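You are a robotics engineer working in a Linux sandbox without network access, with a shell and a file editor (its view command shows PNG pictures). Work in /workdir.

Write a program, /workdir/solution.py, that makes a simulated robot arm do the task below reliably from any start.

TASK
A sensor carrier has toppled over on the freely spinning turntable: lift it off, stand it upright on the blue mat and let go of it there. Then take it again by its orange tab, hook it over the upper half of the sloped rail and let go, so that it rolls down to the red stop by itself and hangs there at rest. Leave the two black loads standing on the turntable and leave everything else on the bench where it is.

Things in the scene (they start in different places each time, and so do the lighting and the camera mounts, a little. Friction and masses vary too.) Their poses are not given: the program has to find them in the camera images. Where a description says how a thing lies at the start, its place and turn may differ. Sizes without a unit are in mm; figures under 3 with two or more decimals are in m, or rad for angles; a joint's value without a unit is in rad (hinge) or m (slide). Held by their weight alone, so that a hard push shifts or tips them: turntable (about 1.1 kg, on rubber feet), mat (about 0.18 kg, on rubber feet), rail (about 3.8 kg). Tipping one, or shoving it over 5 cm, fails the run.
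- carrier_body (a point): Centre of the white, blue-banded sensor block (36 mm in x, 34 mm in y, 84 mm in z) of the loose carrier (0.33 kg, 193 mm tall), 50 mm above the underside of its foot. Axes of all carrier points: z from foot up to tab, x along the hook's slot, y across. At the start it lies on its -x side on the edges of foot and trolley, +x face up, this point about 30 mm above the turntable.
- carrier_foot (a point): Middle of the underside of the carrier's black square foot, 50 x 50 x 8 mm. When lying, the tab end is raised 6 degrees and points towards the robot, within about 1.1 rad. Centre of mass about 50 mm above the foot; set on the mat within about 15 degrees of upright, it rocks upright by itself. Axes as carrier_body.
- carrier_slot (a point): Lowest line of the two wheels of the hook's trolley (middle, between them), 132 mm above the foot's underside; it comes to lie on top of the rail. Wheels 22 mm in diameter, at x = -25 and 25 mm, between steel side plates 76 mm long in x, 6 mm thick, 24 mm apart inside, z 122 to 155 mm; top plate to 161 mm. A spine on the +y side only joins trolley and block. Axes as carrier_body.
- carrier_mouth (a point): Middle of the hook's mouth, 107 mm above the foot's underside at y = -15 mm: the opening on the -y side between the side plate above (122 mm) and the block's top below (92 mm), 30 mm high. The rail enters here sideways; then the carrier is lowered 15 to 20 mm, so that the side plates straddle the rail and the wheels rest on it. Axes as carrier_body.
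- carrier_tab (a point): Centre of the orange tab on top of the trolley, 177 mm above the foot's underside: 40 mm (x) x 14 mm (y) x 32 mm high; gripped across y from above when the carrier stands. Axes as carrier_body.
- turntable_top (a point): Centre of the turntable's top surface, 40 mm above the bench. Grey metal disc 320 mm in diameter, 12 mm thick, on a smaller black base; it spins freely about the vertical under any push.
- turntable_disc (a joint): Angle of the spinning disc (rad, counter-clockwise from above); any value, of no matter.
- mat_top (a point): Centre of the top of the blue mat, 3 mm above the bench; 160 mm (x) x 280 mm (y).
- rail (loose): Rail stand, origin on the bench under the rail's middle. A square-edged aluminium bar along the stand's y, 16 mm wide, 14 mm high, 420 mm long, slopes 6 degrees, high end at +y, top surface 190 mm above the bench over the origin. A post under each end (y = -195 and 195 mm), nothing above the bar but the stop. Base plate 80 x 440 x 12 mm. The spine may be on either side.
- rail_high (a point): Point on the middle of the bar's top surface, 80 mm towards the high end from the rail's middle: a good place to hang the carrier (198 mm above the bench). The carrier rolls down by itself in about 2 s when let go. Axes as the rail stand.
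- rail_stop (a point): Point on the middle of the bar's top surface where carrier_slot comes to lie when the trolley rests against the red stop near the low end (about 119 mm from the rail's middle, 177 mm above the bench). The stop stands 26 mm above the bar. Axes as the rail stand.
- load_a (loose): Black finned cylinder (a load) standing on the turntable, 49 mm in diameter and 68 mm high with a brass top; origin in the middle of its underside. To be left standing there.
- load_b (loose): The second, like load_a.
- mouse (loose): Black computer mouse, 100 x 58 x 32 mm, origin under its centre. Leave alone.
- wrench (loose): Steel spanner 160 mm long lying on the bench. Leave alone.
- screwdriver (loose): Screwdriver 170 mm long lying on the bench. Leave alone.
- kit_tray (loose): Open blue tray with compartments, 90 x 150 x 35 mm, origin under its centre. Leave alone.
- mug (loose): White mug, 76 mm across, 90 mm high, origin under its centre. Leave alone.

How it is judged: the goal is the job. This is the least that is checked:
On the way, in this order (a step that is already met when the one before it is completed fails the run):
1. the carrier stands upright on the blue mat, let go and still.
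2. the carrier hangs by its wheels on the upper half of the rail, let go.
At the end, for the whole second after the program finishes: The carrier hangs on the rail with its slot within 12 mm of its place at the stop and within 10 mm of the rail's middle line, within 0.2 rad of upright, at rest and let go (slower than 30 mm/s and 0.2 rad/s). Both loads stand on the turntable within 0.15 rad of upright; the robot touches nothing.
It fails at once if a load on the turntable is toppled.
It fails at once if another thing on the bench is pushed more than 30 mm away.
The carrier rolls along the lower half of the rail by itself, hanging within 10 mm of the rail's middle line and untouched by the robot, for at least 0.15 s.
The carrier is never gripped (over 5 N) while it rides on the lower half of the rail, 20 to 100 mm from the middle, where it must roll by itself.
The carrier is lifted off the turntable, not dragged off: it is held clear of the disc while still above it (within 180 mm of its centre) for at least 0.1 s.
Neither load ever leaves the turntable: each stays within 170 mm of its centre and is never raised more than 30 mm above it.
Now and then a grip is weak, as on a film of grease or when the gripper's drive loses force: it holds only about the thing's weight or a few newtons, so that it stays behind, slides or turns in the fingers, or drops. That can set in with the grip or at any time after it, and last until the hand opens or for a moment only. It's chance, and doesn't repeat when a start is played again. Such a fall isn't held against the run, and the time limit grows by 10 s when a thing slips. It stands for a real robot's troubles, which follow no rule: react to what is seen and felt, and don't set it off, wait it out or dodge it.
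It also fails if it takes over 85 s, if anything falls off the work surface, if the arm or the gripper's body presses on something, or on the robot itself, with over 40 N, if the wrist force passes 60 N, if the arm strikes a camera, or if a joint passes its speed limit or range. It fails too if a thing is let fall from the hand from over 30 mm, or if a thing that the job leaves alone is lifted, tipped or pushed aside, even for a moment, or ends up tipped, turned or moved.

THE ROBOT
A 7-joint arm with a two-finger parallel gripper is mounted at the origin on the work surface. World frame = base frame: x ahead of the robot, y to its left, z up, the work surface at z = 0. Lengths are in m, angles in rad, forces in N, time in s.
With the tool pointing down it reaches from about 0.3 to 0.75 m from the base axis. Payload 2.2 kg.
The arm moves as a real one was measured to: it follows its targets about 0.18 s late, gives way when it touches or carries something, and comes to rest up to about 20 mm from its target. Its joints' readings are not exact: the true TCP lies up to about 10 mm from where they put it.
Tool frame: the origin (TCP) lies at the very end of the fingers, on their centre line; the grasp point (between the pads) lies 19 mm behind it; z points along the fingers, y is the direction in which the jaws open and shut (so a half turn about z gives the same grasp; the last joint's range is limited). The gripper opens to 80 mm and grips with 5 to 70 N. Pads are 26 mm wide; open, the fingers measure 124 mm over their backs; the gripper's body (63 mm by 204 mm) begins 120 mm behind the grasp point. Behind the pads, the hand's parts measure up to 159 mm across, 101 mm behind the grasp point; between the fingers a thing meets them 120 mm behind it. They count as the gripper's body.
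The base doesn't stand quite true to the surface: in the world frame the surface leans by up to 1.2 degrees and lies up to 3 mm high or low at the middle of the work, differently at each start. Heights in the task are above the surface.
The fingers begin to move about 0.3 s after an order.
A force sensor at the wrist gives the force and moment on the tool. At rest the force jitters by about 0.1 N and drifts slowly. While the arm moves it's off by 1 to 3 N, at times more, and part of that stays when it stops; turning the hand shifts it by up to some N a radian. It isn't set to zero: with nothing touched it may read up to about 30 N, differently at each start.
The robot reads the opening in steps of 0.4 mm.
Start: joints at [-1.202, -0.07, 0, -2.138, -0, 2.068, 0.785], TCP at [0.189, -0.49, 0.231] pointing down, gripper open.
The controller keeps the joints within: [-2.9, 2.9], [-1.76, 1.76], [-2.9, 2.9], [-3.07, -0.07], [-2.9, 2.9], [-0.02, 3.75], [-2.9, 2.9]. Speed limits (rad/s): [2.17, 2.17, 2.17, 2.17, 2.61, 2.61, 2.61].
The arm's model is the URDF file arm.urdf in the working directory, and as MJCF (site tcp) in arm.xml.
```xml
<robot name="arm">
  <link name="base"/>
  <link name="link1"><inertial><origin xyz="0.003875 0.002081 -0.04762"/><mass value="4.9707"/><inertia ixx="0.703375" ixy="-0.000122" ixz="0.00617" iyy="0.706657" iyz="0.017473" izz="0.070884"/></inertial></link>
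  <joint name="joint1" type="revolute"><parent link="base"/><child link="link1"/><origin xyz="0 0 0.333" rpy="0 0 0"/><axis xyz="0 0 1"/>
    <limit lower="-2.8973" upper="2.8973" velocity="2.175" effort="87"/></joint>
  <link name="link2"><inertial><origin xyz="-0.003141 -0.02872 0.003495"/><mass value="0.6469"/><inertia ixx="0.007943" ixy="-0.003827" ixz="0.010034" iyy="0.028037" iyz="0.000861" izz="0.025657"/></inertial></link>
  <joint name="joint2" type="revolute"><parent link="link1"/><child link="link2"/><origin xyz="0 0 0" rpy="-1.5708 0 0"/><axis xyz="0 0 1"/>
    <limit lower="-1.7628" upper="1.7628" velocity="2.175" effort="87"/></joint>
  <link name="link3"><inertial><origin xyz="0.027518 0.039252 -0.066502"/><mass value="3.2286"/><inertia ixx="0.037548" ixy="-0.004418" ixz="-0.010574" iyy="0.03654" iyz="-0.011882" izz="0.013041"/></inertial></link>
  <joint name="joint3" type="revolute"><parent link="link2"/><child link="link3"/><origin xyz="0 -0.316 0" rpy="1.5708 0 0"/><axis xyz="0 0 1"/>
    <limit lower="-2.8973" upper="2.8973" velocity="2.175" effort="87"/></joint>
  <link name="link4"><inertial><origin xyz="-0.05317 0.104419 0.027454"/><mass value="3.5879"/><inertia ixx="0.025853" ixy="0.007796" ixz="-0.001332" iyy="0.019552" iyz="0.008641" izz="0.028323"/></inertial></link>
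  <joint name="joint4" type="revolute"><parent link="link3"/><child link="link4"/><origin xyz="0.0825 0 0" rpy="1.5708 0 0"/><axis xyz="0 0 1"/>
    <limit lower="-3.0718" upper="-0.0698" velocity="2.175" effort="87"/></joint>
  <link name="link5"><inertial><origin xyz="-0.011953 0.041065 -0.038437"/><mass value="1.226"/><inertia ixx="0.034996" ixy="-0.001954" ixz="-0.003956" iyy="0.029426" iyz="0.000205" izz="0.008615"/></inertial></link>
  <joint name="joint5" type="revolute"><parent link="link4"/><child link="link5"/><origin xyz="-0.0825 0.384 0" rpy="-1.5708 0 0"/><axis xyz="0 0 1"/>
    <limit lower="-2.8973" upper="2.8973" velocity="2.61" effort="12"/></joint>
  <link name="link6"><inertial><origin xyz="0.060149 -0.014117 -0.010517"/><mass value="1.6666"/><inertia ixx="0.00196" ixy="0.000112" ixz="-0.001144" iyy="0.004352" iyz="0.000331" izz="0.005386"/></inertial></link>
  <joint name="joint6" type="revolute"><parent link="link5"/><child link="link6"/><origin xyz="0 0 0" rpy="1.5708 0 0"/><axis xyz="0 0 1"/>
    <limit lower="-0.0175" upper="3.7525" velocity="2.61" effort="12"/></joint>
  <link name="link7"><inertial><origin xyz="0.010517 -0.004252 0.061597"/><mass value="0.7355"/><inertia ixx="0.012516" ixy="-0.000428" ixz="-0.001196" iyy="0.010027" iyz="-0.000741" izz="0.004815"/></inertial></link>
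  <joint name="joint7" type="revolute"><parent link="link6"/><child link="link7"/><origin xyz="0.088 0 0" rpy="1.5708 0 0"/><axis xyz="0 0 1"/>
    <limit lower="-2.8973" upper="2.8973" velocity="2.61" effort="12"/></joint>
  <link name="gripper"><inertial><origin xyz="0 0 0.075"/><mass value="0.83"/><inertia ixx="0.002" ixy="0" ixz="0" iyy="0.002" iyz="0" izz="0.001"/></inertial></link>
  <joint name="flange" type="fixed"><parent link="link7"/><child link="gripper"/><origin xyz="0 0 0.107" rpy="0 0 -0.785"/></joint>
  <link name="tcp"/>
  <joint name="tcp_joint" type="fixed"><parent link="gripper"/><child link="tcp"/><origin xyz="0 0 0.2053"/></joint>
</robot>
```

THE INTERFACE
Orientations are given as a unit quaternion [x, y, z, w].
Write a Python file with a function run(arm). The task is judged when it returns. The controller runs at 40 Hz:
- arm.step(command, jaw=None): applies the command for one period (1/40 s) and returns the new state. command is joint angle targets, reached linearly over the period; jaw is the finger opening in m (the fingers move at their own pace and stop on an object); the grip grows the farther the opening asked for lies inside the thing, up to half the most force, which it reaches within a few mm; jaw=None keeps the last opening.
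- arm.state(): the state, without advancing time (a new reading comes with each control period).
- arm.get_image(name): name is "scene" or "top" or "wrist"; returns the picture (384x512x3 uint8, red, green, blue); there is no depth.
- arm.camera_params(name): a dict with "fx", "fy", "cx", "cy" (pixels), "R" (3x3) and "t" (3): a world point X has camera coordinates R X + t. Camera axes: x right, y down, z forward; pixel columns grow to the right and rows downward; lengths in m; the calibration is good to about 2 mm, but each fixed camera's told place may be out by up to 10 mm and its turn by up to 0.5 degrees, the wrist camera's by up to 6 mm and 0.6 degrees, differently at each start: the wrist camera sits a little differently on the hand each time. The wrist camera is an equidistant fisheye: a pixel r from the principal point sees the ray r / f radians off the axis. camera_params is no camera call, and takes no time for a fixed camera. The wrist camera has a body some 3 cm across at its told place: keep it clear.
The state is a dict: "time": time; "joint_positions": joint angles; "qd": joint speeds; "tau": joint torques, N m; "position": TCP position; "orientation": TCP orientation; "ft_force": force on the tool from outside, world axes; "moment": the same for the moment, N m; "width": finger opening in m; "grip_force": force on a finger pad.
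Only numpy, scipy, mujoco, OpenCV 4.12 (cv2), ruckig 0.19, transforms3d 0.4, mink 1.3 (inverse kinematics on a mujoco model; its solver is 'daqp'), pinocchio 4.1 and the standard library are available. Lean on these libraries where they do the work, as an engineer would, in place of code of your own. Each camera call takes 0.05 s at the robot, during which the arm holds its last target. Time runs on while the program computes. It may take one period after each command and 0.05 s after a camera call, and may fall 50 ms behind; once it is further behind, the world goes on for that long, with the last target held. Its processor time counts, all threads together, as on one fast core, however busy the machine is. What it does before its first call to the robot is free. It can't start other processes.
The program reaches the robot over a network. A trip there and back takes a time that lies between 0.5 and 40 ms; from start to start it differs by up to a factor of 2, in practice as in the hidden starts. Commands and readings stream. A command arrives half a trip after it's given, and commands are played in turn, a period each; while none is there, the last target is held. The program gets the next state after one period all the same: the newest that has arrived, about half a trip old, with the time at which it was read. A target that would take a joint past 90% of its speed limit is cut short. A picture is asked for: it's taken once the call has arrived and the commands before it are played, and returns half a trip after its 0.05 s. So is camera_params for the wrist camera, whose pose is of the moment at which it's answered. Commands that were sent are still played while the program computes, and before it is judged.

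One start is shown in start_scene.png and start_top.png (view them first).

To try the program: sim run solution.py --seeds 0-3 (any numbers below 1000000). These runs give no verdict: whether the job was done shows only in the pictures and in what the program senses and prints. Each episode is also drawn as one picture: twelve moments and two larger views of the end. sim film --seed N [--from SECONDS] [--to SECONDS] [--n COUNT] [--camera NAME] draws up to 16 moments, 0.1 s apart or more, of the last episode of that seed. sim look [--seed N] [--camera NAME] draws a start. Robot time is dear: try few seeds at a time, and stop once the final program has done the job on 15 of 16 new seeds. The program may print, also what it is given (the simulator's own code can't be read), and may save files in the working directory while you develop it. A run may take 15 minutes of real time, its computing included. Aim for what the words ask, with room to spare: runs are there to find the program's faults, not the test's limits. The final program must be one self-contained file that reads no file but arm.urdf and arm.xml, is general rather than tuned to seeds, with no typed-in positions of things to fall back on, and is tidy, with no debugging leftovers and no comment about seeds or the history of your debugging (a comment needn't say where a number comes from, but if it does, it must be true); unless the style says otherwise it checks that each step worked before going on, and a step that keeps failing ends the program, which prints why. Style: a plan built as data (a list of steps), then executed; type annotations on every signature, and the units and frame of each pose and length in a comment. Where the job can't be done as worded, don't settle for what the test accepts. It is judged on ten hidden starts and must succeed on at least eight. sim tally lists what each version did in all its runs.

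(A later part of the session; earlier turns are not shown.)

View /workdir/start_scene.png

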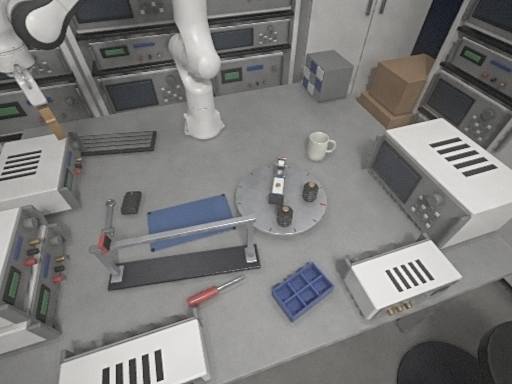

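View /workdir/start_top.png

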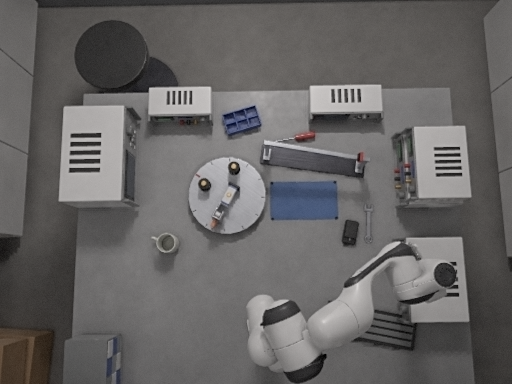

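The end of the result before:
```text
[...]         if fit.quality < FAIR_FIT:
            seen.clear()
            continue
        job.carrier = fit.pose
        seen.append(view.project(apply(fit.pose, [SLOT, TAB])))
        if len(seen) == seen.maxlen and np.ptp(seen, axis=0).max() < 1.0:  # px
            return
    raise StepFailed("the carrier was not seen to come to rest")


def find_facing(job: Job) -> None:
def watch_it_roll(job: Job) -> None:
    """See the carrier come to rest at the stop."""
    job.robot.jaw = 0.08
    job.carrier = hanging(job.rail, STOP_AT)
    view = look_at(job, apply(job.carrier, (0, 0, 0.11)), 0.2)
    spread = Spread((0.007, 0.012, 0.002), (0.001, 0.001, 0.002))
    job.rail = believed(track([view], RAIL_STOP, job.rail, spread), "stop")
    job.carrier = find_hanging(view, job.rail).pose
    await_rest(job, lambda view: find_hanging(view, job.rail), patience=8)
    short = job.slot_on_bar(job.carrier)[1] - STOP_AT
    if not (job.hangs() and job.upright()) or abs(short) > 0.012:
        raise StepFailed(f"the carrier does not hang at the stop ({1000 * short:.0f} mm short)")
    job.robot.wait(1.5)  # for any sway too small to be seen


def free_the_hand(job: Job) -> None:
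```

```bash
cd /workdir && md5sum solution.py && sim run solution.py --seeds 400-403 | tee data/final_a.txt
```

```text
109aa0b1522b4a7c4312731d8eb02a1f  solution.py
seed 400: ran (11.52 s, 2.87 s of it while the program computed)
  peaks (forces smoothed over 0.04 s; joint_speed as a share of its limit): {'wrist_N': 1.47, 'joint_speed': 0.39}
  printed:
      3.5 s  done: survey the bench
      6.5 s  done: find the carrier
      6.5 s  FAILED: pick it up: there is no clear way to the next pose
      7.6 s  done: find the carrier
      7.6 s  FAILED: pick it up: there is no clear way to the next pose
      8.8 s  done: find the carrier
      8.8 s  FAILED: pick it up: there is no clear way to the next pose
      9.8 s  done: find the carrier
      9.8 s  FAILED: pick it up: there is no clear way to the next pose
    giving up: 'pick it up' keeps failing: there is no clear way to the next pose
seed 401: ran (41.08 s, 2.67 s of it while the program computed)
  peaks (forces smoothed over 0.04 s; joint_speed as a share of its limit): {'wrist_N': 4.79, 'joint_speed': 0.57}
  printed:
      3.4 s  done: survey the bench
      6.5 s  done: find the carrier
     13.4 s  done: pick it up
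     20.3 s  done: stand it on the mat
     27.9 s  done: take it by the tab
     34.0 s  done: hook it over the rail
     35.7 s  done: let it go
     39.8 s  done: watch it roll to the stop
seed 402: ran (51.11 s, 2.96 s of it while the program computed)
  peaks (forces smoothed over 0.04 s; joint_speed as a share of its limit): {'wrist_N': 5.09, 'joint_speed': 0.57}
  printed:
      3.4 s  done: survey the bench
      6.5 s  done: find the carrier
     14.0 s  done: pick it up
     21.7 s  done: stand it on the mat
     29.2 s  FAILED: take it by the tab: the carrier slipped out of the fingers
     31.8 s  done: find the carrier
     37.4 s  done: take it by the tab
     43.8 s  done: hook it over the rail
     45.5 s  done: let it go
     49.8 s  done: watch it roll to the stop
seed 403: ran (40.63 s, 2.75 s of it while the program computed)
  peaks (forces smoothed over 0.04 s; joint_speed as a share of its limit): {'wrist_N': 4.52, 'joint_speed': 0.57}
  printed:
      3.3 s  done: survey the bench
      6.4 s  done: find the carrier
     13.5 s  done: pick it up
     19.9 s  done: stand it on the mat
     27.2 s  done: take it by the tab
     33.4 s  done: hook it over the rail
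     35.1 s  done: let it go
     39.3 s  done: watch it roll to the stop
seed 400 drawn, picture: /workdir/pics/film_38_400.png
seed 401 drawn, picture: /workdir/pics/film_38_401.png
seed 402 drawn, picture: /workdir/pics/film_38_402.png
seed 403 drawn, picture: /workdir/pics/film_38_403.png
4 run
```

```bash
cd /workdir && (cat dev/recorded.py; cat <<'E'
_tr=travel
def travel(job,tool,joints=None):
    try: _tr(job,tool,joints)
    except StepFailed:
        _p.dump(dict(job={k:v for k,v in job.__dict__.items() if k!='robot'},tool=tool,joints=joints,target=job.robot.target,jaw=job.robot.jaw,width=job.robot.state['width']),open('data/stuck.pkl','wb')); raise RuntimeError('stuck')
E
) > dev/stuck.py; sim run dev/stuck.py --seeds 400 | grep -v File; python dev/show.py - 4 5; cat dev/t5.py dev/fake.py | head -90
```

View /workdir/m.png

```text
seed 400: ran (8.15 s, 1.38 s of it while the program computed)
  peaks (forces smoothed over 0.04 s; joint_speed as a share of its limit): {'wrist_N': 1.47, 'joint_speed': 0.39}
  printed:
          survey M q=0.83 [ 490.3 -109.9    3.7]
          survey R q=0.35 [ 658.4 -165.8    0.8]
          survey M q=0.86 [ 477.  -129.     2.7]
          survey M q=0.86 [-13.2 -18.9  -0.7  -2.8  -1.  -16.5]
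          survey R q=0.42 [ 4.5 -0.8  0.3 -0.  -7.1 -8.7]
      3.5 s  done: survey the bench
          find C q=0.74 [598.3 251.6  69.6]
          find T q=0.00 [ 648.4 -290.1   46.7]
      6.4 s  done: find the carrier
     "/workdir/dev/stuck.py", line 1253, in take
        travel(job, backed_off(job.carrier @ grasp.tool), joints)
        ~~~~~~^^^^^^^^^^^^^^^^^^^^^^^^^^^^^^^^^^^^^^^^^^^^^^^^^^^
        _p.dump(dict(job={k:v for k,v in job.__dict__.items() if k!='robot'},tool=tool,joints=joints,target=job.robot.target,jaw=job.robot.jaw,width=job.robot.state['width']),open('data/stuck.pkl','wb')); raise RuntimeError('stuck')
                                                                                                                                                                                                             ^^^^^^^^^^^^^^^^^^^^^^^^^^^
    RuntimeError: stuck
    
    data/run_224261571.pkl
seed 400 drawn, picture: /workdir/pics/film_39_400.png
1 run
exec(open('solution.py').read())
import time
np.set_printoptions(precision=2,suppress=True,linewidth=150)
K=Kinematics()
class R: kinematics=K; target=np.array([.5,0,0,-2.1,0,2.1,.8])
for h in (-1.1,-.5,0,.5,1.1):
  for tt in ([.444,.28,.04],[.58,.17,.04]):
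    job=Job(R(),np.array(tt),[],pose((.513,-.2,.003)),pose((.69,-.21,0)))
    job.carrier=pose(np.array(tt)+(.04,0,0),(0,0,h))@resting_poses()[1]
    t=time.time()
    for g,j in reachable(job,body_grasps(job.carrier,(40,33,26))):
        p=plan_berth(job,inverse(g.tool),headings(8),j)
        print(h,g.tool[:3,0],j,p and (p[0][:3,2],p[1]),round(time.time()-t,2))
        if p:break
import numpy as np,mujoco,collections
KQ=np.array([40,30,50,25,35,25,10.]);KX=np.array([400]*3+[15]*3);DQ=np.array([4,6,5,5,3,2,1.]);DX=np.array([37]*3+[2]*3)
class Fake:
    def __init__(s,q,fr=1,delay=2,F=np.array([.6,1.1,.7,1.0,.82,.6,.53])):
        s.m=mujoco.MjModel.from_xml_path('arm.xml');s.m.opt.timestep=.0025;s.m.dof_frictionloss[:]=F*fr;s.m.opt.noslip_iterations=5
        s.m.dof_solref[:]=[.005,1];s.m.dof_solimp[:]=[.99,.999,.001,.5,2]
        s.d=mujoco.MjData(s.m);s.d.qpos[:]=q;s.buf=collections.deque([np.array(q)]*(delay+1));s.off=np.array([0,1.3,0,-1.3,0,0,0]);s.last=np.array(q)
    def step(s,c):
        s.buf.append(np.array(c));s.buf.popleft();c=s.buf[0];m,d=s.m,s.d
        for i in range(10):
            mujoco.mj_step1(m,d);J=np.zeros((6,7));mujoco.mj_jac(m,d,J[:3],J[3:],d.xpos[-1],m.nbody-1)
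            e=s.last+(c-s.last)*(i+1)/10-d.qpos
            d.qfrc_applied[:]=d.qfrc_bias+KQ*e+J.T@(KX*(J@e))-DQ*d.qvel-J.T@(DX*(J@d.qvel))+s.off
            mujoco.mj_step2(m,d)
        s.last=c;return d.qpos.copy()
```

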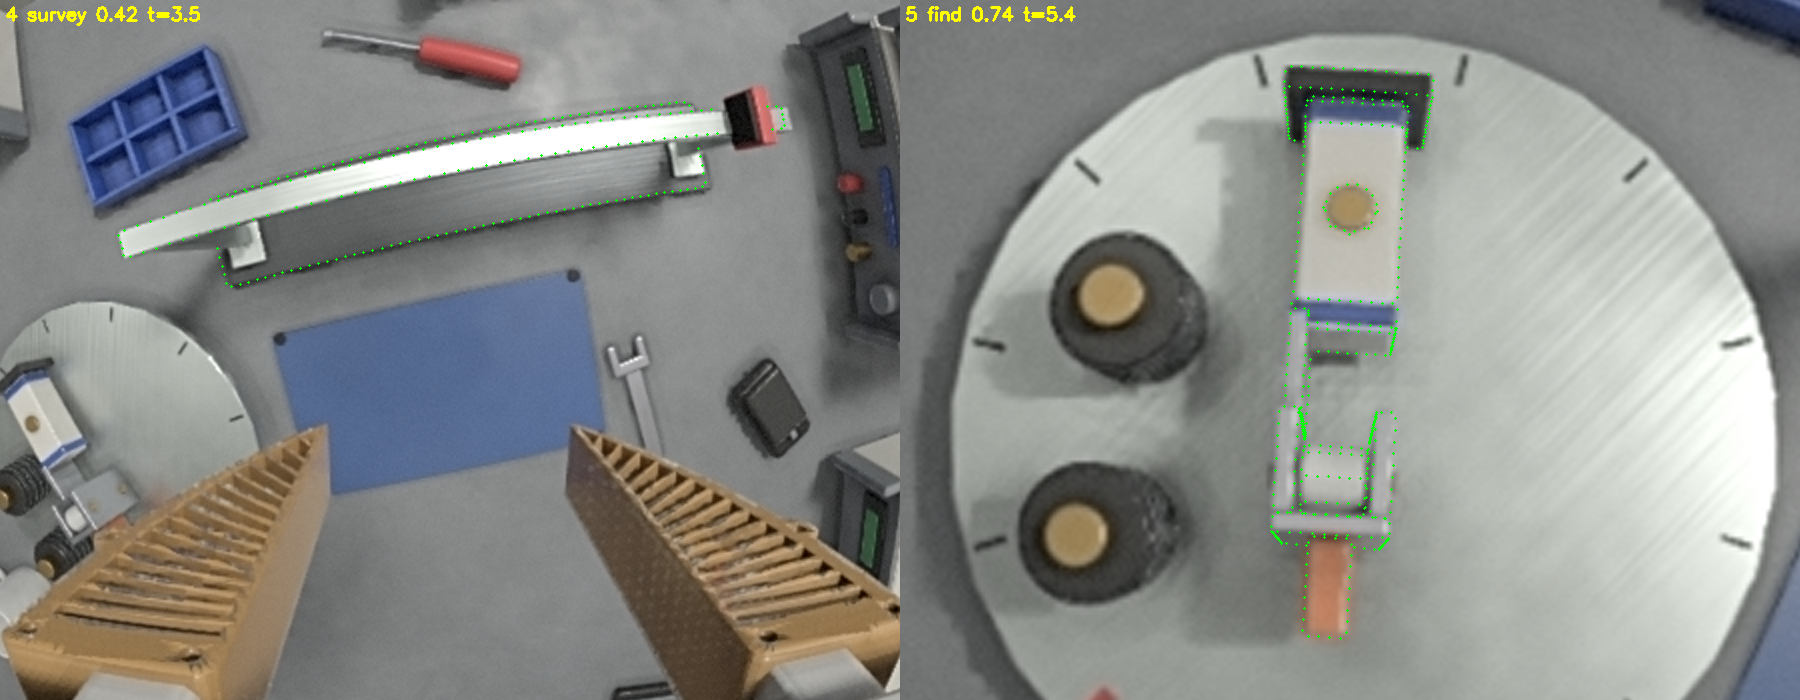

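```bash
cd /workdir && cat > dev/t15.py <<'E'
exec(open('solution.py').read())
import pickle
np.set_printoptions(precision=3,suppress=True,linewidth=150)
D=pickle.load(open('data/stuck.pkl','rb')); K=Kinematics()
class R: kinematics=K; target=D['target']
job=Job(R(),**D['job']); print(D['jaw'],D['width'],[apply(inverse(job.carrier),l) for l in job.loads], D['joints'],D['target'])
ob=job.obstacles(.012)+[apply(job.carrier,c) for c in CARRIER.solids]
for name,o in (('all',ob),('fix',job.obstacles(.012)),('car',ob[10:])):
  room=Clearance(o,.08,None); org=K.tool(D['joints']); print(name,'start',room.along(D['target'][None]),'end',room.along(D['joints'][None]))
  for back,rise in ((0, 0.04), (0, 0.08), (0.05, 0.08), (0, 0.14), (0.05, 0.16), (0, 0.2)):
    p=K.line(D['joints'],nudged(backed_off(org,back),rise*UP)); print(back,rise,p is not None and (room.along(p),room.along(p[-1:]),[room.along(K.sweep(D['target'],p[-1],a)) for a in (0,.04,.1)]))
E
python dev/t15.py
```

```text
0.048 0.079904 [array([-0.035,  0.076,  0.082]), array([-0.041,  0.082,  0.16 ])] [ 0.564  0.056  0.023 -2.661  0.7    3.379  0.307] [ 0.347 -0.442  0.04  -2.371  0.02   2.032  0.768]
all start 0.05 end -0.0049372064325893805
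0 0.04 False
0 0.08 False
0.05 0.08 False
0 0.14 False
0.05 0.16 False
0 0.2 False
fix start 0.05 end -0.0049372064325893805
0 0.04 False
0 0.08 False
0.05 0.08 False
0 0.14 False
0.05 0.16 False
0 0.2 False
car start 0.05 end 0.024472836509237792
0 0.04 False
0 0.08 False
0.05 0.08 False
0 0.14 False
0.05 0.16 False
0 0.2 False
```

```bash
cd /workdir && nproc && cat > dev/mc.py <<'E'
import os; os.environ['OMP_NUM_THREADS']=os.environ['OPENBLAS_NUM_THREADS']='1'
exec(open('solution.py').read())
import sys,re,time,traceback,multiprocessing as mp
np.set_printoptions(precision=2,suppress=True,linewidth=150)
L=[[float(x) for x in re.findall(r'-?\d+\.\d*',l)] for l in open('data/tops.txt')]
K=Kinematics()
class V:
    def rebased(s,f): return s
class FR(Robot):
    def __init__(s):
        s.kinematics=K; s.target=np.array([-1.202,-.07,0,-2.138,0,2.068,.785]); s.state=dict(width=.08,grip_force=35,time=0); s.jaw=None; s.gripped=None; s.len=0; s.paths=[]
    tool=property(lambda s:K.tool(s.target))
    def follow(s,path,tool_speed,until=None):
        s.len+=np.abs(np.diff(path,axis=0)).max(axis=1).sum(); s.target=path[-1]; s.paths.append(path)
        if s.jaw and s.gripped is None: s.state['width']=s.jaw
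        return False
    def settle(s,*a,**k): pass
    def wait(s,*a): pass
    def look(s): return V()
    def touch(s,tool,speed,threshold): s.move(tool); return False
    def set_jaws(s,o):
        s.jaw=o; s.gripped=None; s.state['width']=o if o else s.w; return s.state['width']
RNG=None
def measure_loose(job,view,spread):
    e=np.array([-.005,.008,0]) if spread is AT_REST else np.zeros(3)
    return Fit(nudged(job.carrier,e+RNG.normal(0,.001,3)),.7)
def track(v,sh,g,sp): return Fit(g,.7)
def has_moved(job,v): return False
def feel_top_plate(job,g): job.robot.move(backed_off(job.carrier@g.tool,-.01))
def lower(job): job.robot.move(nudged(job.berth,-.015*UP)); job.robot.move(job.berth)
def measure_bar(job): job.robot.move(hooking_tool(job,NEAR_GAP,ENTRY_LIFT))
def try_hooking(job,l):
    for g,z in ((0,l),(0,-.012),(0,0)): job.robot.move(hooking_tool(job,g,z))
    return True
_take=take
def take(job,g,j,height): job.robot.w=g.width; job.g=g; _take(job,g,j,height)
def one(seed,mode=sys.argv[3] if len(sys.argv)>3 else 'n'):
    global RNG
    r=RNG=np.random.default_rng(seed); l=L[seed%len(L)]
    rail=pose((l[1],l[2]-.015,0),(0,0,l[3])); mat=pose((l[6],l[7]-.015,.003)); tt=np.array([l[8],l[9]-.015,.04])
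    while True:
        h=np.arctan2(tt[1],tt[0])+r.uniform(-1.15,1.15); c=pose((0,0,0),(0,0,h))@resting_poses()[1]
        a=r.uniform(0,6.3); mid=tt+r.uniform(0,.075)*np.array([np.cos(a),np.sin(a),0])
        c=nudged(c,mid-apply(c,(0,0,.09))*(1,1,0)); loads=[]
        for _ in range(200):
            a=r.uniform(0,6.3); p=tt+r.uniform(.06,.125)*np.array([np.cos(a),np.sin(a),0]); q=apply(inverse(c),p)
            if np.hypot(q[1],max(0,-q[2],q[2]-.19))>.07 and all(np.linalg.norm(p-o)>.07 for o in loads): loads.append(p)
            if len(loads)==2: break
        if len(loads)==2: break
    rb=FR(); job=Job(rb,tt,(),mat,rail); st='survey'; t=time.process_time(); note=''
    try:
        rb.shift(.06*UP); look_at(job,(mat[:3,3]+rail[:3,3])/2,.33,False)
        if mode=='d':
            while True:
                s=r.uniform(); p=(1-s)*mat[:3,3]+s*apply(rail,(-.04,.08,0))+r.normal(0,.02,3); p[2]=0
                c=pose(p,(0,0,r.uniform(0,6.3)))@resting_poses()[r.integers(0,5)]
                pts=apply(c,CARRIER.edge_points)
                if RAIL.distance(apply(inverse(rail),pts)).min()>0 and np.linalg.norm((pts-tt)[:,:2],axis=1).min()>.16: break
            job.has_stood=True; look_at(job,p+.04*UP,.26)
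        else: look_at(job,tt,.26)
        job.carrier=c; job.loads=loads; job.facing_known=True
        for s in PLAN[2:-1]:
            st=s.name
            if s.needed(job):
                s.action(job)
                if s.action is turn_round: note+=' turned'
        st='watch'; job.carrier=hanging(rail,STOP_AT); look_at(job,apply(job.carrier,(0,0,.11)),.2); res='ok'
    except StepFailed as e:
        tb=traceback.extract_tb(e.__traceback__); res=f"{st}: {e} @{'>'.join(f.name for f in tb[1:])}"
        if __name__=='__main__' and sys.argv[2]==sys.argv[1]: globals()['JOB']=job; globals()['EXC']=e
    return seed,res+note,rb.len,time.process_time()-t
if __name__=='__main__':
    with mp.Pool(os.cpu_count()) as P: out=P.map(one,range(int(sys.argv[1]),int(sys.argv[2])))
    for k,n in Counter(o[1] for o in out).most_common(): print(n,k,[o[0] for o in out if o[1]==k][:6])
    print('len',np.percentile([o[2] for o in out if o[1]=='ok'],[50,90,100]),'cpu',np.percentile([o[3] for o in out],[50,90,100]))
E
time python dev/mc.py 0 400
```

```text
4
394 ok [0, 1, 2, 3, 4, 5]
3 ok turned [98, 264, 312]
2 take it by the tab: there is no clear way to the next pose @take_tab>take>take>travel [23, 36]
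1 pick it up: a pose is out of the arm's reach @pick_up>take>take>move [266]
len [11.14 12.04 15.49] cpu [0.73 0.95 1.76]

real	1m21.592s
user	5m7.753s
sys	0m2.740s
```

```bash
cd /workdir && cat >> dev/t15.py <<'E'
print(K.model.jnt_range.T)
q=D['joints']; print(np.linalg.svd(K.jacobian_and_inertia(q)[0],compute_uv=False), K.tool(q))
for dz in (.01,.02,.03,.04,.08):
    r=K.solve(nudged(K.tool(q),dz*UP),q,False); print(dz,r is not None,K.configuration.q,K.reach.compute_error(K.configuration)*1000)
for g in body_grasps(job.carrier,(40,33,26)):
    t=job.carrier@g.tool; j=K.solve_freely(backed_off(t),D['target']); p=None if j is None else K.line(j,t)
    print(j,p is not None and [Clearance(job.obstacles(),o,None).along(p) for o in (.06,.048)], j is not None and K.effort(D['target'],j))
E
python dev/t15.py | tail -19
```

```text
0.05 0.16 False
0 0.2 False
[[-2.777 -1.643 -2.777 -2.952 -2.777  0.102 -2.777]
 [ 2.777  1.643  2.777 -0.19   2.777  3.632  2.777]]
[2.054 1.867 0.901 0.273 0.223 0.023] [[ 0.767  0.325  0.553  0.523]
 [ 0.265 -0.946  0.187  0.226]
 [ 0.584  0.003 -0.812  0.12 ]
 [ 0.     0.     0.     1.   ]]
0.01 True [ 0.704  0.039 -0.079 -2.62   0.957  3.349  0.08 ] [ 0.196 -0.112 -0.203 -1.188 -1.627 -0.023]
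0.02 False [ 0.86   0.02  -0.218 -2.611  1.054  3.34  -0.005] [ 2.852  2.951 -1.248 -9.091 -9.275 -0.394]
0.03 True [-0.443 -0.087  0.958 -2.699  0.379  3.27   0.597] [ 0.136 -0.241  0.506 -2.401 -0.276  0.029]
0.04 True [-0.299 -0.115  0.804 -2.699  0.339  3.238  0.632] [ 0.094 -0.171  0.265 -1.763 -0.258  0.033]
0.08 True [-0.047 -0.22   0.525 -2.684  0.255  3.108  0.704] [ 0.035 -0.067  0.043 -0.728 -0.147  0.04 ]
[ 0.564  0.056  0.023 -2.661  0.7    3.379  0.307] [-0.006849872122169545, -0.0012441107118369016] 2.0056223487414404
[ 0.32   0.015  0.034 -2.592 -0.404  3.105  1.208] [-0.004562083734509205, 7.882662252305106e-05] 1.3270789795270135
[ 0.365  0.031  0.039 -2.479 -0.124  2.886  0.972] [-0.0013234869449620795, 0.003483301726122108] 0.8827296818822539
[ 1.436  0.069 -0.954 -2.709  0.201  3.368 -2.397] [-0.006854242508352468, -0.0012485063489823395] 2.8386893113229896
[ 0.319  0.015  0.035 -2.592 -0.405  3.105 -1.933] [-0.004562018075390764, 7.889104672506586e-05] 1.8214285194210569
[ 0.363  0.031  0.041 -2.479 -0.124  2.886 -2.17 ] [-0.001323462328508461, 0.0034833265548209133] 1.509254038053651
```

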